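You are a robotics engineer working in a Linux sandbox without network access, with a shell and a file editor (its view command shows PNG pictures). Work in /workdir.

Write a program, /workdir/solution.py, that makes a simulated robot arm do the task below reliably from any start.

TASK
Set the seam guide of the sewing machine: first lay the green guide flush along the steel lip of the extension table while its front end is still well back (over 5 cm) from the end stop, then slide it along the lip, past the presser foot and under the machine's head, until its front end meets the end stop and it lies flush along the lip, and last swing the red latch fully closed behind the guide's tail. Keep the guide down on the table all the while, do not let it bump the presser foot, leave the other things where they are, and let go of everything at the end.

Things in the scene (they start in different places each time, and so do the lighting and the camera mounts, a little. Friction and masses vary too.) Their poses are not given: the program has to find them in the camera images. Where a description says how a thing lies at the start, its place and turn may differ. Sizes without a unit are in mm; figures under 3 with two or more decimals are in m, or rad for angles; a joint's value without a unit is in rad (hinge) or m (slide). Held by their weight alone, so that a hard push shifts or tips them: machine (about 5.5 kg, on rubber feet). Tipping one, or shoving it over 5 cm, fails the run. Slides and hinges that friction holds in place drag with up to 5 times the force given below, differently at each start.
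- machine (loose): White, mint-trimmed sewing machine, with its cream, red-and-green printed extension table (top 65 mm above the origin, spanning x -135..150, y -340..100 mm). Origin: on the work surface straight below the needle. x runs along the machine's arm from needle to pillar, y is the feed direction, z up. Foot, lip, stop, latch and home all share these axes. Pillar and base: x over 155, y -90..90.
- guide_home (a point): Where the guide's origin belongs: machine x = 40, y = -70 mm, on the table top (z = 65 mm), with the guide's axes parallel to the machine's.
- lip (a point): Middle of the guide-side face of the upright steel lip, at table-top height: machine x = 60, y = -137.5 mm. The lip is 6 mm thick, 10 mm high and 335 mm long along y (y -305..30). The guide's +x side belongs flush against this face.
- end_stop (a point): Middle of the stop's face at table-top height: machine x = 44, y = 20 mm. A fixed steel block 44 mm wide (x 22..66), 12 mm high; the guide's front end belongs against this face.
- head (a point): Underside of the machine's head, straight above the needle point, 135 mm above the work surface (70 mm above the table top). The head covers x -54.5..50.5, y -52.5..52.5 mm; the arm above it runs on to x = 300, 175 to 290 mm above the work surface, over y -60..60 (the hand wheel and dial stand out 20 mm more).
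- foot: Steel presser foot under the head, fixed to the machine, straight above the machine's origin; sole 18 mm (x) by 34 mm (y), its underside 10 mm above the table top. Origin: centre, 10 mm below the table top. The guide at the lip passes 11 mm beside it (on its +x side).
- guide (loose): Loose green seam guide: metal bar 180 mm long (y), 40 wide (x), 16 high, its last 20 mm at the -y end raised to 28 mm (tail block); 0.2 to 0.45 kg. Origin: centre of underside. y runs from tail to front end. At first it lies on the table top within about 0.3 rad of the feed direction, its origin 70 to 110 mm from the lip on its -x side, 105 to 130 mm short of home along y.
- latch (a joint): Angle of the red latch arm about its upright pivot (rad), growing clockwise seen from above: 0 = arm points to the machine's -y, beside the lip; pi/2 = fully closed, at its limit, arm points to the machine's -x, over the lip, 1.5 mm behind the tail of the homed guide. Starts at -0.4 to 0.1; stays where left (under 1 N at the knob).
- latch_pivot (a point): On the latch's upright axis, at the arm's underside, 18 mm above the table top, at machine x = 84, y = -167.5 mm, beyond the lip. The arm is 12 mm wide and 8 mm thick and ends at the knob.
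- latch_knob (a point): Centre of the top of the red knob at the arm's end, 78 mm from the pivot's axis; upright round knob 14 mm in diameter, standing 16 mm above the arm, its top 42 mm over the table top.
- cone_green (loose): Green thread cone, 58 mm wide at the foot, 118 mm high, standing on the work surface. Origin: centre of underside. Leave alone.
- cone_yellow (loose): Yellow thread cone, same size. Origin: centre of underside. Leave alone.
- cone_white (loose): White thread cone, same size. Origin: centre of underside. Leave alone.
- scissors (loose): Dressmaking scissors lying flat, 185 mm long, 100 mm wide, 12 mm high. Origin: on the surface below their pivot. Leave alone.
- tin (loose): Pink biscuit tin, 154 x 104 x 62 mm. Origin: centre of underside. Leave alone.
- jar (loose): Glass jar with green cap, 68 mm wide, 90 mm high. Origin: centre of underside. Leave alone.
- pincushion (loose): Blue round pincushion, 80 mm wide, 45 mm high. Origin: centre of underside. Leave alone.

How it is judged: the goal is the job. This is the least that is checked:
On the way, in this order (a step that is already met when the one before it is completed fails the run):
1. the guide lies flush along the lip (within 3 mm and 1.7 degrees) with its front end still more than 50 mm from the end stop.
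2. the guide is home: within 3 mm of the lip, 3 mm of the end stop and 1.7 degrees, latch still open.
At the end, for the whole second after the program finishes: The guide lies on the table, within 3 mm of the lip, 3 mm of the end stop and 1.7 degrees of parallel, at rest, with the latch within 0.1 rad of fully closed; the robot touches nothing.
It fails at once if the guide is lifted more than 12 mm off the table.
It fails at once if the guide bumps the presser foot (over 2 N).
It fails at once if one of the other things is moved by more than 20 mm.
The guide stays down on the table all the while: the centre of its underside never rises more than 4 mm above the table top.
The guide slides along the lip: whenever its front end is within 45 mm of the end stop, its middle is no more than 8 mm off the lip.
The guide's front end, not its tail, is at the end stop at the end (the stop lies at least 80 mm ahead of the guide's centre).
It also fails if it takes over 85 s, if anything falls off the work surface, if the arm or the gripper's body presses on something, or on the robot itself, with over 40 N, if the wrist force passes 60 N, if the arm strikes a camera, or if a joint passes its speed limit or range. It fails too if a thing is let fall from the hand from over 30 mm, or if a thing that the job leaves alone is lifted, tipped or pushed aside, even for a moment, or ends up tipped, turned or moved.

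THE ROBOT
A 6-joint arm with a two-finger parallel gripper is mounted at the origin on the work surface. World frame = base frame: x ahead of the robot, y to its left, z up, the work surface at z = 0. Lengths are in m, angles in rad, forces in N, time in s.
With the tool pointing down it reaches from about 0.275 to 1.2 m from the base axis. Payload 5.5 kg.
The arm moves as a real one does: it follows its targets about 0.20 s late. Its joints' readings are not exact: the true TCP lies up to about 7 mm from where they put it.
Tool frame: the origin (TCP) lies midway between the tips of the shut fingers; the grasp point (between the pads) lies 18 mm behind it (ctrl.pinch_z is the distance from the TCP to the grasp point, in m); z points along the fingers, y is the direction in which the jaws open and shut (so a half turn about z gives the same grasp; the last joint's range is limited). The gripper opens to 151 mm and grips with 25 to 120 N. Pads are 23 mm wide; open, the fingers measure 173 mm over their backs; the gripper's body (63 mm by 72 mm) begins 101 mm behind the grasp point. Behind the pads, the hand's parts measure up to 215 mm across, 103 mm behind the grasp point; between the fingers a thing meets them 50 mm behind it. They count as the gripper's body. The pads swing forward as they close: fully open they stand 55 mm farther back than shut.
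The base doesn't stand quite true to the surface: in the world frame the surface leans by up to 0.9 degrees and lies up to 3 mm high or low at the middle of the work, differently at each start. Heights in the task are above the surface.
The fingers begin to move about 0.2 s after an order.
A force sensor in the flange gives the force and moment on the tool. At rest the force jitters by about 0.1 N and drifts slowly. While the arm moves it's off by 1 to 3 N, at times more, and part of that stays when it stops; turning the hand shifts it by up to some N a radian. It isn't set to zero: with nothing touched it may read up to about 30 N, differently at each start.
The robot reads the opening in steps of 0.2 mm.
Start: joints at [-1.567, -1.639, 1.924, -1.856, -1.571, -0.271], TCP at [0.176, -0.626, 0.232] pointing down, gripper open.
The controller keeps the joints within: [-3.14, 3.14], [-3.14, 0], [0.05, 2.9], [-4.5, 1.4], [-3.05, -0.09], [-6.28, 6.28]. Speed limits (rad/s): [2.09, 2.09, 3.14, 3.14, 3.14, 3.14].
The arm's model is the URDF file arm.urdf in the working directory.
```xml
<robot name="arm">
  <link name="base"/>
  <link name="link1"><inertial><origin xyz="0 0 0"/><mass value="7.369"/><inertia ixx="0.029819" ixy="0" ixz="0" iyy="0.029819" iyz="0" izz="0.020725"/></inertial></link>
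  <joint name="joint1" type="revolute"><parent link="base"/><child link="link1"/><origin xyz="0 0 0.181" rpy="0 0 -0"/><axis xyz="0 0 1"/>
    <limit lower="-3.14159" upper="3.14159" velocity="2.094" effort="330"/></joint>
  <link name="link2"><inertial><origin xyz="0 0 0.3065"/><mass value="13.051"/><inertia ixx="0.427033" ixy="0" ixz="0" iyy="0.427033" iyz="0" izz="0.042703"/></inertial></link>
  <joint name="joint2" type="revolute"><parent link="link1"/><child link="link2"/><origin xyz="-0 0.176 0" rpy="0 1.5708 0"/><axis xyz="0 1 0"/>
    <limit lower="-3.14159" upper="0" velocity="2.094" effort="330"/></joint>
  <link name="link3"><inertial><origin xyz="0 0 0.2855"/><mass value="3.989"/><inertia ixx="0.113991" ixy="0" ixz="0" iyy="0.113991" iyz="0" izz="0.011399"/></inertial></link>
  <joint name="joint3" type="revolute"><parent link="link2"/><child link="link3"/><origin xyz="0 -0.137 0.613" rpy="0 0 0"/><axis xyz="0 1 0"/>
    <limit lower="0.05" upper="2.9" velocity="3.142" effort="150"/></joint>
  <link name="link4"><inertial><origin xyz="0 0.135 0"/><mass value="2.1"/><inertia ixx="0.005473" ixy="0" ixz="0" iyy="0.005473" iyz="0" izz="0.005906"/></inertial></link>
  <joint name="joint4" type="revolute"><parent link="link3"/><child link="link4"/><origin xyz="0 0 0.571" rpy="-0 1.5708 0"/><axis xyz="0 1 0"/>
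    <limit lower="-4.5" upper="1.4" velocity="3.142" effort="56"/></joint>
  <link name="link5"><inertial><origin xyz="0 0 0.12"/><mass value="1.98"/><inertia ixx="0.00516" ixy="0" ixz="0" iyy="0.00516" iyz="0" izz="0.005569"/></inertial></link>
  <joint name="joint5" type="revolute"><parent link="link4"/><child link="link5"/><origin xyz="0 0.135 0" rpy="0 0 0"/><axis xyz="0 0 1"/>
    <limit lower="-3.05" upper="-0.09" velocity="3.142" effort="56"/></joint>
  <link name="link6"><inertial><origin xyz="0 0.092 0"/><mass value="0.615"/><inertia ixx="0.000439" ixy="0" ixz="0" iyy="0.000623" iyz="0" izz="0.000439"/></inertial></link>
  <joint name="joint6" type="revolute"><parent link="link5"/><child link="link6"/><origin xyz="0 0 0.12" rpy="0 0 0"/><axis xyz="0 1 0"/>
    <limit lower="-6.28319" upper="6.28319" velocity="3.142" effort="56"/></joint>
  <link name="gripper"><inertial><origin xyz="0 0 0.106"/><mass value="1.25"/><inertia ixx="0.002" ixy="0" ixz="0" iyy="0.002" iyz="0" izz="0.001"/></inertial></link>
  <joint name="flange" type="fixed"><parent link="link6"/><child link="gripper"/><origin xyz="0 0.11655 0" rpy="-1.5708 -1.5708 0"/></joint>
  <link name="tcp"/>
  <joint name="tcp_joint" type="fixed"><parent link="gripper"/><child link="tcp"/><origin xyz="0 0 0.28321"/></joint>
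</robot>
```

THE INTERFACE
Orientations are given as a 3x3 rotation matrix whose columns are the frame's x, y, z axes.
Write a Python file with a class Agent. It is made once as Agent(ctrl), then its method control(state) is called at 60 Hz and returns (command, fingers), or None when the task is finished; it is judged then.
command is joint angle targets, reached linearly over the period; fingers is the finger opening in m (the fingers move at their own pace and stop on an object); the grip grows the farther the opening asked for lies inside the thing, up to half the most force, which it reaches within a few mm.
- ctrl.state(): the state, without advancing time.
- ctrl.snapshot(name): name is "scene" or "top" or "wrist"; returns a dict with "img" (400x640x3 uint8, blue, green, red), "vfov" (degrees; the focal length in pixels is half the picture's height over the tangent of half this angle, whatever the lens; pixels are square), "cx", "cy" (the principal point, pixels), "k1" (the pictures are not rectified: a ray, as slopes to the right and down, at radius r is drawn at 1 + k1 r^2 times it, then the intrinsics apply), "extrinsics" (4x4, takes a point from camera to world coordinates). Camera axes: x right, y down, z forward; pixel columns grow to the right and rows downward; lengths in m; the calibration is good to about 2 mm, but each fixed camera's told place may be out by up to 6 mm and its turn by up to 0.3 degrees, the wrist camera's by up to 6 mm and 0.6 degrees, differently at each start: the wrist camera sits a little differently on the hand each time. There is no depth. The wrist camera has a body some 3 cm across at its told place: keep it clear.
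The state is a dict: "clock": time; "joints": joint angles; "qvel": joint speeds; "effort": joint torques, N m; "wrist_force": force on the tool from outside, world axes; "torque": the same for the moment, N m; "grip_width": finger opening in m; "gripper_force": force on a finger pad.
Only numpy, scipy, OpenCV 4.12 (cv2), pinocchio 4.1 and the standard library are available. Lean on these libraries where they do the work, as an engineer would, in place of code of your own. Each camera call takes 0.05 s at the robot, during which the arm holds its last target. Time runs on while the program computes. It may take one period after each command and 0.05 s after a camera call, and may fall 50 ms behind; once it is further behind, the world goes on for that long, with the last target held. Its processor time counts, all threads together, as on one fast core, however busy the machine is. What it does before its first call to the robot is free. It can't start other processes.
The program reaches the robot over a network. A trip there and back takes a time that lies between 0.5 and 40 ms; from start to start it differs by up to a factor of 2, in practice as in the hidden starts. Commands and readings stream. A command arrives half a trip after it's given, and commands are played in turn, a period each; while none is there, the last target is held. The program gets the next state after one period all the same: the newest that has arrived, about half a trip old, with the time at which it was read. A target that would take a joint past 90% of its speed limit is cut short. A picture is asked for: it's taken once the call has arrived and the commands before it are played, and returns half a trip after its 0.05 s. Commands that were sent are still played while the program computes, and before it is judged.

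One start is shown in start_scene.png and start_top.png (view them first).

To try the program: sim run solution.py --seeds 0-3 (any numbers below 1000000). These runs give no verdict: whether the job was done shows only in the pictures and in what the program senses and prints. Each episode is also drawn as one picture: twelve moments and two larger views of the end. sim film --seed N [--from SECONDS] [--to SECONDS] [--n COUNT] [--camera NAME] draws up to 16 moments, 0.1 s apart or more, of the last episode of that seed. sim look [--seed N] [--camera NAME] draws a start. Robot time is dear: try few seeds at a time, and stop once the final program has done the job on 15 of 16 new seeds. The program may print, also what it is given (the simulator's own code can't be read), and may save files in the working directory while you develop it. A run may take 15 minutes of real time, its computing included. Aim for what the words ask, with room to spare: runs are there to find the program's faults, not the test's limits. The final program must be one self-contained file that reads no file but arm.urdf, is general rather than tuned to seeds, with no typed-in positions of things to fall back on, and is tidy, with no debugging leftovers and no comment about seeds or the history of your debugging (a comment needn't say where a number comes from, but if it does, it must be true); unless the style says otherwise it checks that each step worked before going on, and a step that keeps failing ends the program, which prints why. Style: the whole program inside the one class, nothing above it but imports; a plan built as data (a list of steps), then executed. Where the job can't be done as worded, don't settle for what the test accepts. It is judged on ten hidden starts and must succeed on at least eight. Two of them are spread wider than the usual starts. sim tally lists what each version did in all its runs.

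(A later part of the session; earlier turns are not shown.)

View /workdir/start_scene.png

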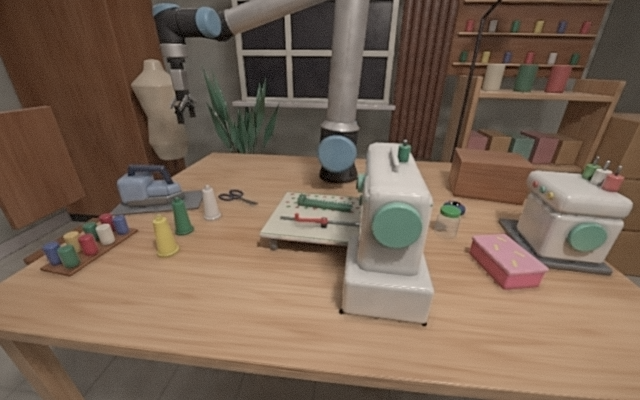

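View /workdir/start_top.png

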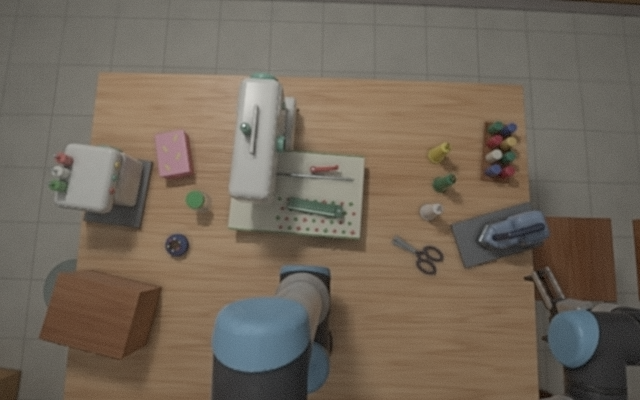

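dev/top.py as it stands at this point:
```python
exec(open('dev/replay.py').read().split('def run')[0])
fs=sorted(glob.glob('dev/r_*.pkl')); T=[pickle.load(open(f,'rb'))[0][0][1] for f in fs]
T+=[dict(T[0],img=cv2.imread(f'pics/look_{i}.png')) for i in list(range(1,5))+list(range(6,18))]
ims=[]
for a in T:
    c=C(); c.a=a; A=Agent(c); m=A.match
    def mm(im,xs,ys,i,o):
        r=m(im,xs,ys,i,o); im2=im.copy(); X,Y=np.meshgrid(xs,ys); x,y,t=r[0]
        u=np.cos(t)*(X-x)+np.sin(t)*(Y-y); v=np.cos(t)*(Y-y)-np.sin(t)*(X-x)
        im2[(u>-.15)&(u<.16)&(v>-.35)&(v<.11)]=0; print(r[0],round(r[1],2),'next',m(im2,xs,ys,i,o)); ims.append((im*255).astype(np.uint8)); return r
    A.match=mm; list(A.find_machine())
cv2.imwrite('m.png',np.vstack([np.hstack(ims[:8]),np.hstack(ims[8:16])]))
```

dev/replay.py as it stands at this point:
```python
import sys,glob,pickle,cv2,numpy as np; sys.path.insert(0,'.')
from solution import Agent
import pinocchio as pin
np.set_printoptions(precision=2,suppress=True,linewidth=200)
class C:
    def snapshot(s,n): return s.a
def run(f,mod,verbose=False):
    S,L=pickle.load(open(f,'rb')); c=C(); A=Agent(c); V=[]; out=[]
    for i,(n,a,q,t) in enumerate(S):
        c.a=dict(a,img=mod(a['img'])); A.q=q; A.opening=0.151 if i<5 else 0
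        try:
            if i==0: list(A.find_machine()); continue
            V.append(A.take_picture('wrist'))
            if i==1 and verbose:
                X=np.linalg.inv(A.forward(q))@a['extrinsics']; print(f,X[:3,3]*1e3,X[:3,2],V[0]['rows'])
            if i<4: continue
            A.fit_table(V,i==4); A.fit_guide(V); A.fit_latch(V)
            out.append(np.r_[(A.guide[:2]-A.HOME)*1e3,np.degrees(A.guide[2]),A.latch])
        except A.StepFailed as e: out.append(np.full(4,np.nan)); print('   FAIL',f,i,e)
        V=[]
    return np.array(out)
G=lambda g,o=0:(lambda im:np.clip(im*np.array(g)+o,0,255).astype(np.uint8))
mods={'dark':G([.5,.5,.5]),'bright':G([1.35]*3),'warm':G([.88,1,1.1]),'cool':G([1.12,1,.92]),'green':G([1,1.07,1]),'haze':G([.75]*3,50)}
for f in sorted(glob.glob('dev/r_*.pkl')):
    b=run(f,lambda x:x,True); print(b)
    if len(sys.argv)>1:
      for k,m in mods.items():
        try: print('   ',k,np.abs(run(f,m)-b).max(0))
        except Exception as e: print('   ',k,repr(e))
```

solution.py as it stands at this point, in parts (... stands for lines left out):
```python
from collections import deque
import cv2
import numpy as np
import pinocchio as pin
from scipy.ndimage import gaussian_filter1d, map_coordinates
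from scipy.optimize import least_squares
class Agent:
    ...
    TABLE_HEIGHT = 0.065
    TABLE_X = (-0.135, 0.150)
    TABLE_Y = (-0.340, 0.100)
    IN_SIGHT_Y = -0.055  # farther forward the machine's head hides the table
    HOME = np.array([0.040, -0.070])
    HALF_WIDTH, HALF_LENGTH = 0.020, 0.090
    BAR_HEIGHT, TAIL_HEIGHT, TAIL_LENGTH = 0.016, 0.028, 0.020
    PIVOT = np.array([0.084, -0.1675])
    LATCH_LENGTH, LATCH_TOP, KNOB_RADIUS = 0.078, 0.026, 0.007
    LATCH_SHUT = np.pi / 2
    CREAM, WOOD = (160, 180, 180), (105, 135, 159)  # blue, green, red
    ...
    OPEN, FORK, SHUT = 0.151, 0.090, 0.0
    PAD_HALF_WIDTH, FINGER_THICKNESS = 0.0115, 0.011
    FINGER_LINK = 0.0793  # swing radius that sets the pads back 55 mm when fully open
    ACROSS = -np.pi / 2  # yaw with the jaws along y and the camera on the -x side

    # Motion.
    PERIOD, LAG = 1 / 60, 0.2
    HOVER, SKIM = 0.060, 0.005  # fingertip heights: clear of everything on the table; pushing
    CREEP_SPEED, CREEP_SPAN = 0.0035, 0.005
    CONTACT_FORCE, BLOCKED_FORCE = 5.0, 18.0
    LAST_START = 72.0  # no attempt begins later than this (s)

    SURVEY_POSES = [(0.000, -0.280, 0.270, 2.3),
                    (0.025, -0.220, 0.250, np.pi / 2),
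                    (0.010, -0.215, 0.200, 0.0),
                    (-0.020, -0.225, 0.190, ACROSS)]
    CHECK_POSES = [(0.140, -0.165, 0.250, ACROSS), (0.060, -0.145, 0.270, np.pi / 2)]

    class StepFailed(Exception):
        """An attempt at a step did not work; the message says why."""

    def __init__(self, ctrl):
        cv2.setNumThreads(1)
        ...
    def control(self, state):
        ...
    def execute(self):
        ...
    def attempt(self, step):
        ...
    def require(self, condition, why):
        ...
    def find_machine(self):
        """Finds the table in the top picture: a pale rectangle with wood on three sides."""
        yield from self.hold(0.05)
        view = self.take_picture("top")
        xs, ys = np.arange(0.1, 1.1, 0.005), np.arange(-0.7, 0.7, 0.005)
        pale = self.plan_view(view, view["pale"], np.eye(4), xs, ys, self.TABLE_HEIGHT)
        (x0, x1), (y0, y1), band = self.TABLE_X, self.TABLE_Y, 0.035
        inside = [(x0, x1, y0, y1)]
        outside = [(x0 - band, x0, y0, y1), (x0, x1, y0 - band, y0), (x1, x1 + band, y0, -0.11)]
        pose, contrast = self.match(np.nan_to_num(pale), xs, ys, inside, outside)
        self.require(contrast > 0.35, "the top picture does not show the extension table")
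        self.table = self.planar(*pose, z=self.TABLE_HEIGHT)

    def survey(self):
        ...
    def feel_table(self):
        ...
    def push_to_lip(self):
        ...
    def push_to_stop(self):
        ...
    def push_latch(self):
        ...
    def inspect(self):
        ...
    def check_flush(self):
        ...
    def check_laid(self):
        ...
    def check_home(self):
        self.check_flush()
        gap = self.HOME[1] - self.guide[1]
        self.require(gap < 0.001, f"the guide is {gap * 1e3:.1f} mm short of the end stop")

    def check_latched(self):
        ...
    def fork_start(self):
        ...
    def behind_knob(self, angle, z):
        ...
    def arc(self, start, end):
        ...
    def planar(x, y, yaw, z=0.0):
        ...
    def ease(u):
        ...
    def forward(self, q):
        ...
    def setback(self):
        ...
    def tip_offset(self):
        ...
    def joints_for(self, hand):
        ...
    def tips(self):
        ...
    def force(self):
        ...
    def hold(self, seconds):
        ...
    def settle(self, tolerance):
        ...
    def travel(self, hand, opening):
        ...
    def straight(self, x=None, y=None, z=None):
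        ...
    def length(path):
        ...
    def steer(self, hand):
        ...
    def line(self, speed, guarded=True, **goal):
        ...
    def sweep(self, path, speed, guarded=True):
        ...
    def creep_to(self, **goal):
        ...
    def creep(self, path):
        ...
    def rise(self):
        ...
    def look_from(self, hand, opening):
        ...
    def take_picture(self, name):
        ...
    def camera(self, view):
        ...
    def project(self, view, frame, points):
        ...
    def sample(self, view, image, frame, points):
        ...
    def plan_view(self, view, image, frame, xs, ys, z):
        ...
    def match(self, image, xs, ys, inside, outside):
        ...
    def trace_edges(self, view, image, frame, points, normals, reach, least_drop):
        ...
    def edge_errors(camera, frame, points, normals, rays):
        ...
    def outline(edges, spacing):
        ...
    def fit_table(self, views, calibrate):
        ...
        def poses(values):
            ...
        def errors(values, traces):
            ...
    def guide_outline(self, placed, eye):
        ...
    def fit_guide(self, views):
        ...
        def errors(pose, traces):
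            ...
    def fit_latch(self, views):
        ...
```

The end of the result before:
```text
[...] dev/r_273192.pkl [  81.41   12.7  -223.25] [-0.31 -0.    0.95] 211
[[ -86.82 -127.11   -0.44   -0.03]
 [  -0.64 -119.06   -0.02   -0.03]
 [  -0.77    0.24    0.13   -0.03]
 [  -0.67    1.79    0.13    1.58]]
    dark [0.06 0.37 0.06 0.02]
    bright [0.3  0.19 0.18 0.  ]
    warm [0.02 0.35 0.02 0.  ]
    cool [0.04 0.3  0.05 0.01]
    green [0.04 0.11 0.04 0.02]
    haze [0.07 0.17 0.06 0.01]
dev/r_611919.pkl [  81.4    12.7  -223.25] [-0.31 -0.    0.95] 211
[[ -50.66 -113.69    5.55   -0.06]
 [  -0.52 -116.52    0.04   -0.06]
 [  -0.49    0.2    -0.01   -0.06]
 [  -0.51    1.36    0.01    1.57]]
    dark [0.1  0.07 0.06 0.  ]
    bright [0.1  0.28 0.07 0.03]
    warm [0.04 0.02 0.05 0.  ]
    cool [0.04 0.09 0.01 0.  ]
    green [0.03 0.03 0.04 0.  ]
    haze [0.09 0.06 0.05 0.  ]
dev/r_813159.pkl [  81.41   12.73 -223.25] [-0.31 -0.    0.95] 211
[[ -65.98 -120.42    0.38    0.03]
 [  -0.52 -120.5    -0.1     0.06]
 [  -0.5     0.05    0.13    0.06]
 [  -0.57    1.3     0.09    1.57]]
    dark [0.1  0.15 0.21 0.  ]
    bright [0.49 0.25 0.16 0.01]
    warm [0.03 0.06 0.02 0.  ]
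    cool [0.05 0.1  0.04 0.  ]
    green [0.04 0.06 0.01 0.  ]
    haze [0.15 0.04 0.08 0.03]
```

```bash
cd /workdir; sed -i 's/np.nan_to_num(pale), xs/np.nan_to_num(pale - 1), xs/; s/contrast > 0.35/contrast > 0.6/' solution.py; sed -i 's/(v<.11)\]=0/(v<.11)]=-1/' dev/top.py; python3 dev/top.py; 
cat solution.py dev/wrap.txt > dev/forced.py; cat >> dev/forced.py <<'E'
Logged=Agent
class Agent(Logged):
    """Fault injection: spoil the first check picture each time, and fail the first flush check."""
    once=False
    def fit_table(s,v,calibrate):
        if not calibrate and len(v)==1 and s.state['clock']>40: v[0]['green']*=0; v[0]['chroma']*=0; v[0]['pale']*=0
        super().fit_table(v,calibrate)
    def check_laid(s):
        if not s.once: s.once=True; raise s.StepFailed('injected')
        super().check_laid()
E
sim run dev/forced.py --seeds 7
```

```text
[ 0.47  0.05 -0.03] 0.88 next (array([0.43, 0.7 , 0.32]), 0.5560972507839926)
[0.53 0.15 0.04] 0.9 next (array([0.47, 0.7 , 0.6 ]), 0.5403344103226728)
[ 0.59  0.11 -0.03] 0.89 next (array([ 0.98,  0.27, -0.7 ]), 0.5222837161160607)
[ 0.59  0.21 -0.1 ] 0.93 next (array([0.48, 0.69, 0.46]), 0.6345622794528731)
[ 0.47  0.14 -0.1 ] 0.89 next (array([0.45, 0.7 , 0.42]), 0.6137412304539385)
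[0.57 0.1  0.11] 0.93 next (array([ 0.97,  0.3 , -0.59]), 0.5102985963783742)
[ 0.55  0.08 -0.14] 0.93 next (array([0.49, 0.7 , 0.6 ]), 0.5823448128435389)
[0.55 0.12 0.  ] 0.9 next (array([0.53, 0.67, 0.14]), 0.5451589719369423)
[ 0.52  0.03 -0.1 ] 0.89 next (array([0.52, 0.68, 0.39]), 0.5284599297632298)
[ 0.53  0.08 -0.1 ] 0.94 next (array([0.47, 0.66, 0.32]), 0.6412055365709237)
[ 0.55  0.21 -0.07] 0.9 next (array([0.49, 0.7 , 0.42]), 0.6443547080265442)
[ 0.52  0.22 -0.03] 0.91 next (array([ 0.93,  0.37, -0.7 ]), 0.4968657821652055)
[0.47 0.05 0.07] 0.85 next (array([0.5 , 0.7 , 0.56]), 0.6063572203167924)
[ 0.52  0.25 -0.14] 0.86 next (array([0.5 , 0.67, 0.39]), 0.5959108228359308)
[ 0.54 -0.01 -0.03] 0.93 next (array([0.46, 0.66, 0.21]), 0.6140093076151831)
[ 0.5   0.11 -0.03] 0.88 next (array([0.49, 0.68, 0.49]), 0.5473707114495467)
[ 0.61  0.13 -0.14] 0.9 next (array([0.53, 0.65, 0.35]), 0.5881370474141356)
[ 0.58  0.19 -0.1 ] 0.93 next (array([0.47, 0.68, 0.32]), 0.5998006017420408)
[0.49 0.17 0.04] 0.9 next (array([0.51, 0.7 , 0.6 ]), 0.5615450996924615)
[ 0.49  0.24 -0.07] 0.88 next (array([ 0.88,  0.38, -0.7 ]), 0.4904696104703617)
seed 7: ran (75.01 s, 0.68 s of it while the program computed)
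  peaks (forces smoothed over 0.04 s; joint_speed as a share of its limit): {'wrist_N': 16.83, 'joint_speed': 0.62}
  printed:
    table [527.11 264.86  72.51] yaw -0.06 mount [-0.82 -2.05  0.44  5.55  2.56 10.04]
      contrast 0.051 t=9.0 guide mm/deg [ -78.13 -107.83   22.49] latch -0.005
      touch t=15.4 [-102.42 -177.82    1.76]
      touch t=21.0 [   8.14 -177.83    4.91]
      table moved [-0.07  0.78]
      contrast 0.059 t=23.9 guide mm/deg [  -0.45 -119.52    0.08] latch 0.000
    lay the guide along the lip: injected
    table [527.49 264.83  73.02] yaw -0.06 mount [-0.64 -2.15  0.48  5.37  1.64 11.74]
      contrast 0.045 t=33.7 guide mm/deg [   0.05 -118.58   -0.09] latch -0.005
      touch t=38.4 [   7.95 -188.57    4.89]
      table moved [-0.09 -0.74]
      contrast 0.029 t=44.5 guide mm/deg [  -0.27 -118.26   -0.24] latch 0.020
      touch t=54.9 [  26.94 -169.73    4.96]
      table moved [0.   0.02]
    slide the guide to the end stop: the guide's outline is not clear
      table moved [-0.01 -0.03]
    slide the guide to the end stop: the guide's outline is not clear
      table moved [-0.02 -0.05]
    slide the guide to the end stop: the guide's outline is not clear
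    Stopped: could not slide the guide to the end stop.
    tag 812713
seed 7 drawn, picture: /workdir/pics/film_11_7.png
1 run
```

```bash
cd /workdir; mv dev/r_812713.pkl dev/f7.pkl; cat > dev/dbg2.py <<'E'
exec(open('dev/dbg.py').read().split('rows=[]')[0])
S,_=pickle.load(open('dev/f7.pkl','rb')); c=C(); A=Agent(c); V=[]
for i,(n,a,q,t) in enumerate(S[:5]):
    c.a=a; A.q=q
    if i==0: list(A.find_machine()); continue
    V.append(A.take_picture('wrist'))
A.fit_table(V,True); A.opening=0
m=A.match
def mm(*a): r=m(*a); print(r); return r
A.match=mm
for i in (-2,-1):
    c.a=S[i][1]; A.q=S[i][2]; v=A.take_picture('wrist'); A.fit_table([v],False); print(np.linalg.solve(A.table,A.camera(v))[:3,3]*1e3)
    try: A.fit_guide([v]); print(A.guide*1e3); A.fit_latch([v]); print(A.latch)
    except Exception as e: print(e)
cv2.imwrite('m.png',np.hstack([S[-2][1]['img'],S[-1][1]['img']]))
E
python3 dev/dbg2.py
```

View /workdir/m.png

```text
  11 2 9.5 [ 0.05  0.36  1.23  0.84 -0.72  0.14 -0.39 -0.24  0.41  1.59  0.56  2.02] [[23, 24, 40], [0, 52, 45], [41, 40, 0], [52, 0, 37]] [0.1  0.26 0.77]
  5 2 11.8 [ 0.06  0.36  1.17  0.74 -0.66  0.13 -0.38 -0.05  0.44  1.85  0.53  2.22] [[30, 26, 46], [0, 52, 45], [38, 36, 64], [52, 0, 34]] [0.1  0.3  0.66]
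  6 2 10.2 [ 0.05  0.33  0.93  0.8  -0.67  0.14 -0.27 -0.68  0.15  1.11  0.51  2.01] [[31, 28, 47], [0, 52, 46], [38, 36, 64], [52, 0, 34]] [0.14 0.27 0.68]
  6 2 1.0 [ 0.04  0.04 -0.02] [[0, 52, 45]] [0.09 0.24 0.29]
  5 2 0.7 [ 0.01  0.03 -0.02] [[0, 52, 45]] [0.08 0.19 0.31]
[  55.9  -155.75  474.25]
(array([ 0.04, -0.07, -0.03]), 0.05974891409277916)
  9 2 4.2 [ 0.04 -0.07  0.  ] [[40, 41, 16]] [0.2  0.48 1.08]
  4 2 4.2 [ 0.04 -0.07  0.  ] [[39, 39, 16]] [0.16 0.52 1.06]
  3 2 4.2 [ 0.04 -0.07  0.  ] [[39, 39, 16]] [0.16 0.52 1.04]
[ 39.38 -70.46   1.62]
7.771561172376096e-16
  7 2 0.5 [ 0.01 -0.06  0.04] [[0, 52, 32]] [0.08 0.18 0.26]
  6 2 0.5 [-0.01 -0.06  0.02] [[0, 52, 33]] [0.06 0.21 0.26]
[ 142.48 -157.71  494.39]
(array([ 0.04, -0.07, -0.03]), 0.05782482773065567)
the guide's outline is not clear
```

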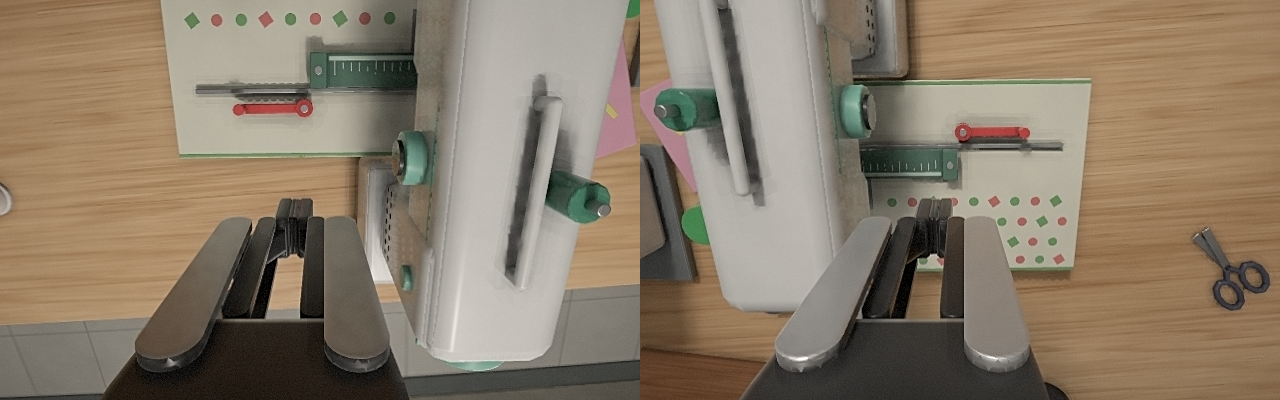

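```bash
cd /workdir; sed -i 's/(0.060, -0.145, 0.270, np.pi \/ 2)/(0.020, -0.150, 0.270, np.pi \/ 2)/' solution.py
cat solution.py dev/wrap.txt > dev/forced.py; cat >> dev/forced.py <<'E'
Logged=Agent
class Agent(Logged):
    n=0; k=0
    def fit_table(s,v,calibrate):
        if not calibrate and len(v)==1:
            s.k+=1
            if s.k==5: v[0]['green']*=0; v[0]['chroma']*=0; v[0]['pale']*=0
        super().fit_table(v,calibrate)
    def creep(s,path):
        s.n+=1
        if s.n in (3,5): return s.tips()
        return (yield from super().creep(path))
E
sim run dev/forced.py --seeds 8
```

```text
seed 8: ran (53.92 s, 0.57 s of it while the program computed)
  peaks (forces smoothed over 0.04 s; joint_speed as a share of its limit): {'wrist_N': 16.0, 'joint_speed': 0.6}
  printed:
    table [474.35 142.92  67.24] yaw 0.03 mount [-0.69 -3.53 -0.81  1.22  1.88  0.61]
      contrast 0.056 t=8.9 guide mm/deg [ -53.06 -108.08    5.63] latch 0.010
      touch t=15.4 [ -58.14 -178.14    1.06]
      touch t=19.7 [   7.97 -178.14    4.94]
      table moved [-0.15  1.17]
      contrast 0.061 t=22.6 guide mm/deg [  -0.52 -111.35    0.02] latch 0.005
      table moved [-0.1   0.04]
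      contrast 0.060 t=31.7 guide mm/deg [-0.58 -4.75  0.12] latch 0.005
    slide the guide to the end stop: the guide is 4.8 mm short of the end stop
      table moved [ 0.02 -0.  ]
      contrast 0.061 t=32.3 guide mm/deg [-0.56 -4.92  0.04] latch 0.005
      touch t=37.6 [  26.9  -171.66    4.99]
      table moved [-0.01 -0.  ]
      contrast 0.060 t=40.4 guide mm/deg [-0.53 -0.28  0.02] latch 0.005
      table moved [ 0.14 -1.98]
      contrast 0.030 t=52.4 guide mm/deg [-0.13  1.08 -0.23] latch 1.530
    Done: the guide is home and the latch is closed.
    tag 271018
seed 8 drawn, picture: /workdir/pics/film_12_8.png
1 run
```

```bash
cd /workdir; sed -i 's/gap < 0.001, /gap < 0.0015, /; s/LAST_START = 72.0/LAST_START = 70.0/' solution.py; cat solution.py; awk 'length>120' solution.py
```

```text
from collections import deque

import cv2
import numpy as np
import pinocchio as pin
from scipy.ndimage import gaussian_filter1d, map_coordinates
from scipy.optimize import least_squares


class Agent:
    """Sets the seam guide by pushing it, so that it never leaves the table.

    The top camera finds the machine roughly. Wrist pictures of the table's edges then give the
    machine's pose and the wrist camera's true mount, and a touch gives the table's height. Each
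    push ends on a felt contact and is checked in a new picture.

    Lengths are in m and angles in rad. The table frame is the machine's frame raised to the table
    top. A hand pose is (x, y, height of the fingertips, yaw) in that frame, fingers down; at yaw 0
    the jaws open along x and the camera is on the -y side.
    """

    # The machine and the guide.
    TABLE_HEIGHT = 0.065
    TABLE_X = (-0.135, 0.150)
    TABLE_Y = (-0.340, 0.100)
    IN_SIGHT_Y = -0.055  # farther forward the machine's head hides the table
    HOME = np.array([0.040, -0.070])
    HALF_WIDTH, HALF_LENGTH = 0.020, 0.090
    BAR_HEIGHT, TAIL_HEIGHT, TAIL_LENGTH = 0.016, 0.028, 0.020
    PIVOT = np.array([0.084, -0.1675])
    LATCH_LENGTH, LATCH_TOP, KNOB_RADIUS = 0.078, 0.026, 0.007
    LATCH_SHUT = np.pi / 2
    CREAM, WOOD = (160, 180, 180), (105, 135, 159)  # blue, green, red

    # The hand.
    OPEN, FORK, SHUT = 0.151, 0.090, 0.0
    PAD_HALF_WIDTH, FINGER_THICKNESS = 0.0115, 0.011
    FINGER_LINK = 0.0793  # swing radius that sets the pads back 55 mm when fully open
    ACROSS = -np.pi / 2  # yaw with the jaws along y and the camera on the -x side

    # Motion.
    PERIOD, LAG = 1 / 60, 0.2
    HOVER, SKIM = 0.060, 0.005  # fingertip heights: clear of everything on the table; pushing
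    CREEP_SPEED, CREEP_SPAN = 0.0035, 0.005
    CONTACT_FORCE, BLOCKED_FORCE = 5.0, 18.0
    LAST_START = 70.0  # no attempt begins later than this (s)

    SURVEY_POSES = [(0.000, -0.280, 0.270, 2.3),
                    (0.025, -0.220, 0.250, np.pi / 2),
                    (0.010, -0.215, 0.200, 0.0),
                    (-0.020, -0.225, 0.190, ACROSS)]
    CHECK_POSES = [(0.140, -0.165, 0.250, ACROSS), (0.020, -0.150, 0.270, np.pi / 2)]

    class StepFailed(Exception):
        """An attempt at a step did not work; the message says why."""

    def __init__(self, ctrl):
        cv2.setNumThreads(1)
        self.model = pin.buildModelFromUrdf("arm.urdf")
        self.data = self.model.createData()
        self.tcp = self.model.getFrameId("tcp")
        self.ctrl = ctrl
        self.state = None
        self.forces = deque(maxlen=3)
        self.q = None  # joint targets
        self.opening = self.OPEN  # finger target
        self.hand = None  # hand pose target
        self.table = None  # table frame in the world
        self.mount_error = np.eye(4)  # true wrist camera in the frame of the told one
        self.height_error = 0.0  # felt table top above the seen one
        self.guide = None  # x, y, yaw in the table frame
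        self.latch = None  # angle
        self.plan = [
            {"name": "find the machine", "tries": 3, "actions": [self.find_machine]},
            {"name": "survey the table", "tries": 2, "actions": [self.survey]},
            {"name": "feel the table top", "tries": 2, "actions": [self.feel_table]},
            {"name": "lay the guide along the lip", "tries": 2, "recover": self.survey,
             "actions": [self.push_to_lip, self.inspect], "check": self.check_laid},
            {"name": "slide the guide to the end stop", "tries": 3, "recover": self.inspect,
             "actions": [self.push_to_stop, self.inspect], "check": self.check_home},
            {"name": "close the latch", "tries": 3, "recover": self.inspect,
             "actions": [self.push_latch, self.inspect], "check": self.check_latched},
        ]
        self.program = self.execute()

    def control(self, state):
        self.state = state
        self.forces.append(np.array(state["wrist_force"]))
        if self.q is None:
            self.q = np.array(state["joints"])
        return next(self.program, None)

    # ---------------------------------------------------------------- the plan's execution

    def execute(self):
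        for step in self.plan:
            if not (yield from self.attempt(step)):
                print(f"Stopped: could not {step['name']}.")
                return
        print("Done: the guide is home and the latch is closed.")

    def attempt(self, step):
        """Tries a step until it works or its tries are used up; returns whether it worked."""
        for tried in range(step["tries"]):
            if self.state["clock"] > self.LAST_START:
                print(f"{step['name']}: no time is left")
                break
            try:
                if tried and "recover" in step:
                    yield from step["recover"]()
                for action in step["actions"]:
                    yield from action()
                if "check" in step:
                    step["check"]()
                return True
            except self.StepFailed as why:
                print(f"{step['name']}: {why}")
                yield from self.rise()
        return False

    def require(self, condition, why):
        if not condition:
            raise self.StepFailed(why)

    # ---------------------------------------------------------------- steps

    def find_machine(self):
        """Finds the table in the top picture: a pale rectangle with wood on three sides."""
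        yield from self.hold(0.05)
        view = self.take_picture("top")
        xs, ys = np.arange(0.1, 1.1, 0.005), np.arange(-0.7, 0.7, 0.005)
        pale = self.plan_view(view, view["pale"], np.eye(4), xs, ys, self.TABLE_HEIGHT)
        (x0, x1), (y0, y1), band = self.TABLE_X, self.TABLE_Y, 0.035
        inside = [(x0, x1, y0, y1)]
        outside = [(x0 - band, x0, y0, y1), (x0, x1, y0 - band, y0), (x1, x1 + band, y0, -0.11)]
        pose, contrast = self.match(np.nan_to_num(pale - 1), xs, ys, inside, outside)
        self.require(contrast > 0.6, "the top picture does not show the extension table")
        self.table = self.planar(*pose, z=self.TABLE_HEIGHT)

    def survey(self):
        """Looks from three sides; fits the table, the camera's mount, the guide and the latch."""
        views = []
        for pose in self.SURVEY_POSES:
            views.append((yield from self.look_from(pose, self.OPEN)))
        self.fit_table(views, calibrate=True)
        self.fit_guide(views)
        self.fit_latch(views)

    def feel_table(self):
        """Touches the table beside the guide, since the pictures give its height only roughly."""
        x, y = self.fork_start()
        yield from self.travel((x, y, self.HOVER, self.ACROSS), self.FORK)
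        yield from self.line(z=0.014, speed=0.06)
        touch = yield from self.creep_to(z=-0.012)
        self.require(touch is not None, "the fingers did not meet the table")
        yield from self.line(z=touch[2] + self.SKIM, speed=0.03, guarded=False)
        self.height_error += touch[2]
        self.hand[2] -= touch[2]

    def push_to_lip(self):
        """Pushes the guide's side with the parted fingers, which squares it against the lip."""
        x, y = self.fork_start()
        if self.hand[2] >= self.HOVER:
            yield from self.travel((x, y, self.HOVER, self.ACROSS), self.FORK)
            yield from self.line(z=self.SKIM, speed=0.05)
        end = self.HOME[0] - self.HALF_WIDTH - self.PAD_HALF_WIDTH
        yield from self.line(x=end - self.CREEP_SPAN, speed=0.035)
        touch = yield from self.creep_to(x=end + self.CREEP_SPAN)
        yield from self.line(x=end - 0.012, speed=0.03, guarded=False)
        self.require(touch is not None, "the guide did not meet the lip")

    def push_to_stop(self):
        """Pushes the tail with the shut fingers.

        Pushing on the side away from the lip turns the front end into the lip, and the fingers'
        slight drift towards the lip keeps the tail against it too.
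        """
        tail_y = self.guide[1] - self.HALF_LENGTH
        x = self.guide[0] - self.HALF_WIDTH + 0.002
        end = self.HOME[1] - self.HALF_LENGTH - self.FINGER_THICKNESS
        start = tail_y - self.FINGER_THICKNESS - 0.010
        yield from self.travel((x, start, self.HOVER, self.ACROSS), self.SHUT)
        yield from self.line(z=self.SKIM, speed=0.05)
        yield from self.line(x=self.HOME[0] - self.HALF_WIDTH + 0.007, y=end - self.CREEP_SPAN, speed=0.035)
        touch = yield from self.creep_to(y=end + self.CREEP_SPAN)
        yield from self.line(y=end - 0.012, speed=0.03, guarded=False)
        self.require(touch is not None, "the guide did not meet the end stop")

    def push_latch(self):
        """Pushes the knob round its arc with the back of a finger, up to the latch's limit."""
        span = self.CREEP_SPAN / self.LATCH_LENGTH
        start = self.latch - 2 * span
        yield from self.travel(self.behind_knob(start, self.HOVER), self.SHUT)
        yield from self.line(z=self.LATCH_TOP + 0.002, speed=0.05)
        yield from self.sweep(self.arc(start, self.LATCH_SHUT - span), speed=0.045)
        touch = yield from self.creep(self.arc(self.LATCH_SHUT - span, self.LATCH_SHUT + span))
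        yield from self.line(y=self.hand[1] - 0.012, speed=0.03, guarded=False)
        self.require(touch is not None, "the latch did not meet its limit")

    def inspect(self):
        """Lifts the hand away and measures the table, the guide and the latch again, from a
        second side too if the first picture will not do (in glare, say)."""
        yield from self.rise()
        views = []
        for pose in self.CHECK_POSES:
            views.append((yield from self.look_from(pose, self.SHUT)))
            try:
                self.fit_table(views, calibrate=False)
                self.fit_guide(views)
                self.fit_latch(views)
                return
            except self.StepFailed:
                if len(views) == len(self.CHECK_POSES):
                    raise

    def check_flush(self):
        gap, turn = self.HOME[0] - self.guide[0], np.degrees(self.guide[2])
        self.require(abs(gap) < 0.002 and abs(turn) < 1.0,
                     f"the guide is {gap * 1e3:.1f} mm off the lip and turned {turn:.1f} degrees")

    def check_laid(self):
        self.check_flush()
        self.require(self.HOME[1] - self.guide[1] > 0.05, "the guide is already within 5 cm of the end stop")

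    def check_home(self):
        self.check_flush()
        gap = self.HOME[1] - self.guide[1]
        self.require(gap < 0.0015, f"the guide is {gap * 1e3:.1f} mm short of the end stop")

    def check_latched(self):
        self.check_home()
        gap = self.LATCH_SHUT - self.latch
        self.require(abs(gap) < 0.05, f"the latch is {gap:.2f} rad short of closed")

    def fork_start(self):
        """Where the parted fingers stand clear of the guide's -x side, astride its middle."""
        x, y, yaw = self.guide
        reach = self.FORK / 2 + self.FINGER_THICKNESS
        side = x - self.HALF_WIDTH / np.cos(yaw) - reach * abs(np.tan(yaw))
        return side - self.PAD_HALF_WIDTH - 0.008, y

    def behind_knob(self, angle, z):
        """The hand pose in which a shut finger's back touches the knob at this latch angle."""
        outward = np.array([-np.sin(angle), -np.cos(angle)])
        forward = np.array([-np.cos(angle), np.sin(angle)])
        xy = self.PIVOT + self.LATCH_LENGTH * outward - (self.KNOB_RADIUS + self.FINGER_THICKNESS) * forward
        return np.array([*xy, z, -angle])

    def arc(self, start, end):
        z = self.hand[2]
        return lambda u: self.behind_knob(start + u * (end - start), z)

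    # ---------------------------------------------------------------- motion

    @staticmethod
    def planar(x, y, yaw, z=0.0):
        return pin.SE3(pin.rpy.rpyToMatrix(0.0, 0.0, yaw), np.array([x, y, z])).homogeneous

    @staticmethod
    def ease(u):
        return u * u * (3 - 2 * u)

    def forward(self, q):
        pin.framesForwardKinematics(self.model, self.data, q)
        return self.data.oMf[self.tcp].homogeneous

    def setback(self):
        """How far behind the TCP the fingertips stand at the present opening."""
        return self.FINGER_LINK - np.sqrt(self.FINGER_LINK ** 2 - (self.opening / 2) ** 2)

    def tip_offset(self):
        """The fingertips' height above the felt table top when the TCP is at the seen one."""
        return self.setback() - self.height_error

    def joints_for(self, hand):
        x, y, z, yaw = hand
        down = np.array([[0, -1, 0, 0], [-1, 0, 0, 0], [0, 0, -1, 0], [0, 0, 0, 1]])
        goal = self.table @ self.planar(x, y, yaw, z - self.tip_offset()) @ down
        q = self.q.copy()
        # Starting the last joint at the wanted yaw keeps it on the turn that lies within its range.
        q[5] = q[0] + np.pi / 2 - yaw - np.arctan2(self.table[1, 0], self.table[0, 0])
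        for _ in range(60):
            now = self.forward(q)
            error = np.r_[goal[:3, 3] - now[:3, 3], pin.log3(goal[:3, :3] @ now[:3, :3].T)]
            if np.abs(error).max() < 1e-6:
                return q
            jacobian = pin.computeFrameJacobian(self.model, self.data, q, self.tcp, pin.LOCAL_WORLD_ALIGNED)
            step = np.linalg.solve(jacobian, error)
            q += step * min(1.0, 0.25 / np.abs(step).max())
        raise self.StepFailed("the arm cannot reach the place")

    def tips(self):
        """Where the joints' readings put the fingertips, in the table frame."""
        tcp = np.linalg.solve(self.table, self.forward(np.array(self.state["joints"]))[:, 3])
        return tcp[:3] + [0, 0, self.tip_offset()]

    def force(self):
        return self.table[:3, :3].T @ np.mean(self.forces, axis=0)

    def hold(self, seconds):
        for _ in range(round(seconds / self.PERIOD)):
            yield self.q, self.opening

    def settle(self, tolerance):
        """Waits until the joints and the fingers have caught up with their targets."""
        for _ in range(round(3.0 / self.PERIOD)):
            if (np.abs(self.q - self.state["joints"]).max() < tolerance
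                    and abs(self.opening - self.state["grip_width"]) < 0.002):
                return
            yield self.q, self.opening
        raise self.StepFailed("the arm or the fingers did not arrive")

    def travel(self, hand, opening):
        """Moves through free space, in joint space."""
        self.opening = opening
        start, goal = self.q, self.joints_for(hand)
        distance = np.linalg.norm(self.forward(goal)[:3, 3] - self.forward(start)[:3, 3])
        seconds = 0.4 + max(np.max(np.abs(goal - start) / [0.7, 0.7, 1, 1, 1, 1.5]), distance / 0.35)
        for u in np.linspace(0, 1, round(seconds / self.PERIOD))[1:]:
            self.q = start + self.ease(u) * (goal - start)
            yield self.q, self.opening
        self.hand = np.array(hand, float)
        yield from self.settle(0.002)

    def straight(self, x=None, y=None, z=None):
        """The path from the present hand pose to one with the given coordinates changed."""
        start = self.hand.copy()
        end = np.array([old if new is None else new for old, new in zip(start, (x, y, z, None))])
        return lambda u: start + u * (end - start)

    @staticmethod
    def length(path):
        points = np.array([path(u)[:3] for u in np.linspace(0, 1, 9)])
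        return np.linalg.norm(np.diff(points, axis=0), axis=1).sum()

    def steer(self, hand):
        self.hand, self.q = hand, self.joints_for(hand)
        return self.q, self.opening

    def line(self, speed, guarded=True, **goal):
        yield from self.sweep(self.straight(**goal), speed, guarded)

    def sweep(self, path, speed, guarded=True):
        """Follows a path at the given mean speed; if guarded, backs off when something blocks it."""
        rest = self.force()
        seconds = 0.2 + self.length(path) / speed
        trail = []
        for u in np.linspace(0, 1, round(seconds / self.PERIOD))[1:]:
            trail.append(path(self.ease(u)))
            yield self.steer(trail[-1])
            rest += 0.02 * (self.force() - rest)  # the sensor's offset shifts as the hand turns
            if guarded and np.linalg.norm(self.force() - rest) > self.BLOCKED_FORCE:
                for hand in trail[:-46:-3]:
                    yield self.steer(hand)
                raise self.StepFailed("something blocks the hand")

    def creep_to(self, **goal):
        return (yield from self.creep(self.straight(**goal)))

    def creep(self, path):
        """Follows a path slowly until it meets resistance; returns the tips' place there, or None."""
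        yield from self.hold(0.35)
        rest = self.force()
        heading = path(1.0)[:3] - path(0.0)[:3]
        heading /= np.linalg.norm(heading)
        seconds = self.length(path) / self.CREEP_SPEED
        for u in np.linspace(0, 1, round(seconds / self.PERIOD)):
            yield self.steer(path(u))
            if (rest - self.force()) @ heading > self.CONTACT_FORCE:
                touch = self.tips()
                yield self.steer(path(u - self.LAG / seconds))
                return touch
        return None

    def rise(self):
        if self.hand is not None and self.hand[2] < self.HOVER:
            yield from self.line(z=self.HOVER, speed=0.12, guarded=False)

    # ---------------------------------------------------------------- pictures

    def look_from(self, hand, opening):
        yield from self.travel(hand, opening)
        yield from self.settle(0.0003)
        return self.take_picture("wrist")

    def take_picture(self, name):
        """A picture's calibration and colour maps; rows that the hand may hide are left out.

        The lighting is evened out on what fills most of the view: the cream table for the wrist
        camera, the wooden work surface for the top one."""
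        shot = self.ctrl.snapshot(name)
        image = shot["img"].astype(np.float32) + 1
        focal = len(image) / 2 / np.tan(np.radians(shot["vfov"]) / 2)
        view = {"wrist": name == "wrist", "told": np.array(shot["extrinsics"]), "rows": len(image),
                "focal": focal, "centre": np.array([shot["cx"], shot["cy"]]), "k1": shot["k1"]}
        if view["wrist"]:
            fingertip = np.array([self.PAD_HALF_WIDTH, 0, -self.setback()])
            view["rows"] = int(self.project(view, self.forward(self.q), fingertip)[1]) - 14
            frame, xs, ys, colour = self.table, (-0.11, 0.13), (-0.32, -0.12), self.CREAM
        else:
            frame, xs, ys, colour = np.eye(4), (0.2, 0.9), (-0.55, 0.55), self.WOOD
        xs, ys = np.linspace(*xs, 30), np.linspace(*ys, 30)
        seen = np.array([self.plan_view(view, channel, frame, xs, ys, 0.0).ravel() for channel in cv2.split(image)])
        self.require(np.isfinite(seen).any(), f"the {name} camera does not face the table")
        usual = np.nanmedian(seen / seen[1], axis=1) * np.nanmedian(seen[1])
        blue, green, red = cv2.split(image * np.float32(colour / usual))
        view["chroma"] = green - red
        view["green"] = (green - red) / (green + red)
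        view["pale"] = np.interp(np.minimum(red - green, green - blue) / green, [0.03, 0.13], [1, 0])
        return view

    def camera(self, view):
        return view["told"] @ self.mount_error if view["wrist"] else view["told"]

    def project(self, view, frame, points):
        """The pixels of points (..., 3) given in a frame."""
        to_camera = np.linalg.solve(self.camera(view), frame)
        rays = points @ to_camera[:3, :3].T + to_camera[:3, 3]
        slopes = rays[..., :2] / rays[..., 2:]
        slopes *= 1 + view["k1"] * np.sum(slopes ** 2, axis=-1, keepdims=True)
        return slopes * view["focal"] + view["centre"]

    def sample(self, view, image, frame, points):
        """A colour map's values at points given in a frame; NaN where they are out of sight."""
        pixels = self.project(view, frame, points)
        return map_coordinates(image[:view["rows"]], [pixels[..., 1], pixels[..., 0]], order=1, cval=np.nan)

    def plan_view(self, view, image, frame, xs, ys, z):
        x, y = np.meshgrid(xs, ys)
        return self.sample(view, image, frame, np.dstack([x, y, np.full_like(x, z)]))

    def match(self, image, xs, ys, inside, outside):
        """Finds the pose (x, y, yaw) at which a plan view is highest in some rectangles and lowest
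        in others; returns it and that contrast. A rectangle is (x0, x1, y0, y1)."""
        cell = xs[1] - xs[0]
        half = int(1.2 * np.abs(inside + outside).max() / cell)
        u, v = np.meshgrid(*[np.arange(-half, half + 1) * cell] * 2)
        best = (None, -np.inf)
        for yaw in np.arange(-0.7, 0.71, 0.035):
            x, y = np.cos(yaw) * u + np.sin(yaw) * v, np.cos(yaw) * v - np.sin(yaw) * u
            high, low = (np.any([(x0 <= x) & (x < x1) & (y0 <= y) & (y < y1) for x0, x1, y0, y1 in boxes], axis=0)
                         for boxes in (inside, outside))
            kernel = (high / high.sum() - low / low.sum()).astype(np.float32)
            score = cv2.filter2D(image, -1, kernel, borderType=cv2.BORDER_CONSTANT)
            _, contrast, _, (column, row) = cv2.minMaxLoc(score)
            if contrast > best[1]:
                best = (np.array([xs[column], ys[row], yaw]), contrast)
        return best

    def trace_edges(self, view, image, frame, points, normals, reach, least_drop):
        """Looks across an outline, given as points with outward normals, for a colour map's
        steepest drop. Returns the points where one is seen, their normals and the camera rays."""
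        spacing = 0.0005
        offsets = np.arange(-reach - 0.003, reach + 0.003, spacing)
        profiles = self.sample(view, image, frame, points[:, None] + offsets[:, None] * normals[:, None])
        drop = -gaussian_filter1d(profiles, 2.5, axis=1, order=1, mode="nearest") / (spacing * 1e3)
        drop[np.isnan(profiles).any(axis=1)] = 0
        peak = 6 + drop[:, 6:-6].argmax(axis=1)
        before, at, after = (drop[np.arange(len(peak)), peak + i] for i in (-1, 0, 1))
        seen = (at > least_drop) & (at > before) & (at > after) & (before > 0) & (after > 0)
        if not seen.any():
            return points[seen], normals[seen], points[seen]
        shift = 0.5 * (before - after)[seen] / (before - 2 * at + after)[seen]
        found = points[seen] + (offsets[peak[seen]] + shift * spacing)[:, None] * normals[seen]
        to_camera = np.linalg.solve(self.camera(view), frame)
        return points[seen], normals[seen], found @ to_camera[:3, :3].T + to_camera[:3, 3]

    @staticmethod
    def edge_errors(camera, frame, points, normals, rays):
        """How far outside the outline (mm) each ray passes, at the outline's height."""
        pose = np.linalg.solve(frame, camera)
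        eye, rays = pose[:3, 3], rays @ pose[:3, :3].T
        hits = eye + rays * ((points[:, 2] - eye[2]) / rays[:, 2])[:, None]
        return 1e3 * np.sum((hits - points) * normals, axis=1)

    @staticmethod
    def outline(edges, spacing):
        """Points and outward normals along edges, each given as (start, end, normal)."""
        runs = [np.linspace(a, b, int(np.linalg.norm(np.subtract(b, a)) / spacing) + 1) for a, b, _ in edges]
        normals = [np.tile(normal, (len(run), 1)) for run, (_, _, normal) in zip(runs, edges)]
        return np.vstack(runs), np.vstack(normals).astype(float)

    def fit_table(self, views, calibrate):
        """Fits the table frame to the table's side and rear edges. When calibrating, all of its
        pose and the camera's mount are fitted; otherwise only its place and turn in its plane."""
        (x0, x1), y0, y1, inset = self.TABLE_X, self.TABLE_Y[0], -0.120, 0.015
        outline = self.outline([((x0, y0 + inset, 0), (x0, y1, 0), (-1, 0, 0)),
                                ((x1, y0 + inset, 0), (x1, y1, 0), (1, 0, 0)),
                                ((x0 + inset, y0, 0), (x1 - inset, y0, 0), (0, -1, 0))], 0.004)
        spread = np.array([0.03, 0.03, 0.008, 0.015, 0.015, 0.1] + [0.003] * 3 + [0.005] * 3)
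        free = np.arange(12) if calibrate else np.array([0, 1, 5])
        start, mount = self.table, self.mount_error

        def poses(values):
            change = np.zeros(12)
            change[free] = values * spread[free]
            return start @ pin.exp6(change[:6]).homogeneous, mount @ pin.exp6(change[6:]).homogeneous

        def errors(values, traces):
            table, error = poses(values)
            misses = [self.edge_errors(view["told"] @ error, table, *trace) for view, trace in zip(views, traces)]
            return np.r_[values, np.arcsinh(np.concatenate(misses))]  # arcsinh mutes false edges

        values = np.zeros(len(free))
        passes = [("pale", 0.030, 0.05), ("pale", 0.008, 0.05), ("chroma", 0.003, 1.0)]
        for colour, reach, drop in passes[0 if calibrate else 1:]:
            traces = [self.trace_edges(view, view[colour], self.table, *outline, reach, drop) for view in views]
            fit = least_squares(errors, values, args=(traces,), max_nfev=30)
            values = fit.x
            self.table, self.mount_error = poses(values)
        normals = np.vstack([trace[1] for trace in traces])[np.abs(fit.fun[len(free):]) < 1.5]
        if np.abs(normals[:, :2]).sum(axis=0).min() < (60 if calibrate else 20):
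            self.table, self.mount_error = start, mount
            raise self.StepFailed("the wrist pictures do not show the table's edges")

    def guide_outline(self, placed, eye):
        """Those of the guide's upper side and tail edges that stand free against the table, seen
        from an eye in the guide's frame, and that the machine's head does not hide."""
        w, end, bar, tail = self.HALF_WIDTH, self.HALF_LENGTH, self.BAR_HEIGHT, self.TAIL_HEIGHT
        rear, front = self.TAIL_LENGTH + 0.008 - end, end - 0.005
        points, normals = self.outline([((-w, rear, bar), (-w, front, bar), (-1, 0, 0)),
                                        ((w, rear, bar), (w, front, bar), (1, 0, 0)),
                                        ((0.005 - w, -end, tail), (w - 0.005, -end, tail), (0, -1, 0))], 0.002)
        face_seen = np.sum((eye - points) * normals, axis=1) * points[:, 2] / eye[2]
        free = (face_seen < 0.001) & (points @ placed[1, :3] + placed[1, 3] < self.IN_SIGHT_Y)
        return points[free], normals[free]

    def fit_guide(self, views):
        """Finds the guide's rear part as a green bar, then fits its silhouette."""
        xs, ys = np.arange(-0.13, 0.10, 0.002), np.arange(-0.335, 0.0, 0.002)
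        plans = np.array([self.plan_view(view, view["green"], self.table, xs, ys, self.BAR_HEIGHT) for view in views])
        green = np.clip(np.nan_to_num(plans), 0.01, 0.08).sum(axis=0) / len(views)
        w, end, band = self.HALF_WIDTH, self.HALF_LENGTH, 0.012
        inside = [(-w, w, -end, 0.02)]
        outside = [(-w - band, -w, -end, 0.02), (w, w + band, -end, 0.02), (-w, w, -end - 2 * band, -end)]
        pose, contrast = self.match(green, xs, ys, inside, outside)
        self.require(contrast > 0.012, "the wrist pictures do not show the guide")

        def errors(pose, traces):
            frame = self.table @ self.planar(*pose)
            return np.concatenate([self.edge_errors(self.camera(view), frame, *trace)
                                   for view, trace in zip(views, traces)])

        for reach in (0.008, 0.004, 0.003):
            placed = self.planar(*pose)
            frame, traces = self.table @ placed, []
            for view in views:
                outline = self.guide_outline(placed, np.linalg.solve(frame, self.camera(view))[:3, 3])
                traces.append(self.trace_edges(view, np.maximum(view["chroma"], 0), frame, *outline, reach, 1.0))
            normals = np.vstack([trace[1] for trace in traces])
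            self.require(np.abs(normals[:, :2]).sum(axis=0).min() >= 8, "the guide's outline is not clear")
            fit = least_squares(errors, pose, args=(traces,), loss="cauchy", f_scale=0.8,
                                x_scale=[0.001, 0.001, 0.01], max_nfev=15)
            pose = fit.x
        self.guide = pose

    def fit_latch(self, views):
        """Finds the angle at which the latch arm's top face covers the most red."""
        angles = np.arange(-0.9, 1.9, 0.005)
        along, across = (grid.ravel() for grid in np.meshgrid(np.linspace(0.02, 0.065, 16), np.linspace(-0.007, 0.007, 9)))
        sin, cos = np.sin(angles)[:, None], np.cos(angles)[:, None]
        x, y = self.PIVOT[0] - along * sin + across * cos, self.PIVOT[1] - along * cos - across * sin
        points = np.dstack([x, y, np.full_like(x, self.LATCH_TOP - 0.002)])
        red = -np.nan_to_num([self.sample(view, view["green"], self.table, points) for view in views]).mean(axis=(0, 2))
        self.require(red.max() > 0.05, "the wrist pictures do not show the latch")
        self.latch = angles[red.argmax()]
        along, across = (grid.ravel() for grid in np.meshgrid(np.linspace(0.02, 0.065, 16), np.linspace(-0.007, 0.007, 9)))
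```

```bash
cd /workdir; python3 - <<'E'
s=open('solution.py').read()
def R(a,b):
    global s
    assert s.count(a)==1,a
    s=s.replace(a,b)
R("Looks from three sides","Looks from four sides")
R('''        self.fit_table(views, calibrate=True)
        self.fit_guide(views)''','''        self.fit_table(views, calibrate=True)
        self.fit_guide(views, need_tail=False)''')
R("                self.fit_guide(views)\n","                self.fit_guide(views, need_tail=True)\n")
R('''    def fit_guide(self, views):
        """Finds the guide's rear part as a green bar, then fits its silhouette."""''','''    def fit_guide(self, views, need_tail):
        """Finds the guide's rear part as a green bar, then fits its edges. At the start the
        table's green print may blur the tail's edge, which the first push can do without."""''')
R("pose, contrast = self.match(green","rough, contrast = self.match(green")
R('''            return np.concatenate([self.edge_errors(self.camera(view), frame, *trace)
                                   for view, trace in zip(views, traces)])

''','''            misses = [self.edge_errors(self.camera(view), frame, *trace) for view, trace in zip(views, traces)]
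            return np.r_[(pose[1] - rough[1]) / 0.01, np.concatenate(misses)]

        pose = rough
''')
R('''            normals = np.vstack([trace[1] for trace in traces])
            self.require(np.abs(normals[:, :2]).sum(axis=0).min() >= 8, "the guide's outline is not clear")
''','''            on_sides, on_tail, _ = np.abs(np.vstack([trace[1] for trace in traces])).sum(axis=0)
            self.require(on_sides >= 20 and (on_tail >= 8 or not need_tail), "the guide's outline is not clear")
''')
R('''        along, across = (grid.ravel() for grid in np.meshgrid(np.linspace(0.02, 0.065, 16), np.linspace(-0.007, 0.007, 9)))
''','''        along, across = np.mgrid[0.020:0.065:16j, -0.007:0.007:9j].reshape(2, -1)
''')
R('''        self.require(contrast > 0.6, "the top''','''        self.require(contrast > 0.68, "the top''')
R('''        if self.hand[2] >= self.HOVER:
''','''        if self.hand[2] >= self.HOVER:  # straight after feeling the table the fingers are there already
''')
R('''        spread = np.array([0.03''','''        # How far the table's place and turn, then the mount's, may be expected to lie from the start.
        spread = np.array([0.03''')
open('solution.py','w').write(s)
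E
sed -i 's/A.fit_guide(V);/A.fit_guide(V,i>4);/' dev/replay.py; python3 dev/replay.py && sim run solution.py --seeds 100-103
```

```text
dev/r_008914.pkl [  81.45   12.66 -223.26] [-0.31 -0.    0.95] 211
[[ -88.98 -127.73   -4.29   -0.39]
 [  -0.36 -118.96   -0.07   -0.38]
 [  -0.81    0.15    0.4    -0.38]
 [  -0.86    1.19    0.21    1.58]]
dev/r_271018.pkl [  81.44   12.67 -223.25] [-0.31 -0.    0.95] 211
[[ -53.06 -108.09    5.63    0.01]
 [  -0.52 -111.36    0.02    0.01]
 [  -0.58   -4.75    0.12    0.01]
 [  -0.56   -4.93    0.04    0.01]
 [  -0.53   -0.28    0.02    0.01]
 [  -0.68   -0.35    0.11    1.5 ]
 [  -0.13    1.08   -0.23    1.53]]
dev/r_273192.pkl [  81.41   12.7  -223.25] [-0.31 -0.    0.95] 211
[[ -86.82 -127.12   -0.44   -0.03]
 [  -0.64 -119.07   -0.02   -0.03]
 [  -0.77    0.24    0.13   -0.03]
 [  -0.67    1.79    0.13    1.58]]
dev/r_611919.pkl [  81.4    12.7  -223.25] [-0.31 -0.    0.95] 211
[[ -50.66 -113.69    5.55   -0.06]
 [  -0.52 -116.52    0.04   -0.06]
 [  -0.49    0.2    -0.01   -0.06]
 [  -0.51    1.36    0.01    1.57]]
dev/r_813159.pkl [  81.41   12.73 -223.25] [-0.31 -0.    0.95] 211
[[ -65.98 -120.42    0.38    0.03]
 [  -0.52 -120.5    -0.1     0.06]
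 [  -0.5     0.05    0.13    0.06]
 [  -0.57    1.3     0.09    1.57]]
seed 100: ran (47.7 s, 0.47 s of it while the program computed)
  peaks (forces smoothed over 0.04 s; joint_speed as a share of its limit): {'wrist_N': 15.33, 'joint_speed': 0.54}
  printed:
    Done: the guide is home and the latch is closed.
seed 101: ran (47.6 s, 0.48 s of it while the program computed)
  peaks (forces smoothed over 0.04 s; joint_speed as a share of its limit): {'wrist_N': 15.3, 'joint_speed': 0.53}
  printed:
    Done: the guide is home and the latch is closed.
seed 102: ran (45.4 s, 0.45 s of it while the program computed)
  peaks (forces smoothed over 0.04 s; joint_speed as a share of its limit): {'wrist_N': 14.71, 'joint_speed': 0.52}
  printed:
    Done: the guide is home and the latch is closed.
seed 103: ran (47.78 s, 0.47 s of it while the program computed)
  peaks (forces smoothed over 0.04 s; joint_speed as a share of its limit): {'wrist_N': 14.22, 'joint_speed': 0.54}
  printed:
    Done: the guide is home and the latch is closed.
seed 100 drawn, picture: /workdir/pics/film_16_100.png
seed 101 drawn, picture: /workdir/pics/film_16_101.png
seed 102 drawn, picture: /workdir/pics/film_16_102.png
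seed 103 drawn, picture: /workdir/pics/film_16_103.png
4 run
```

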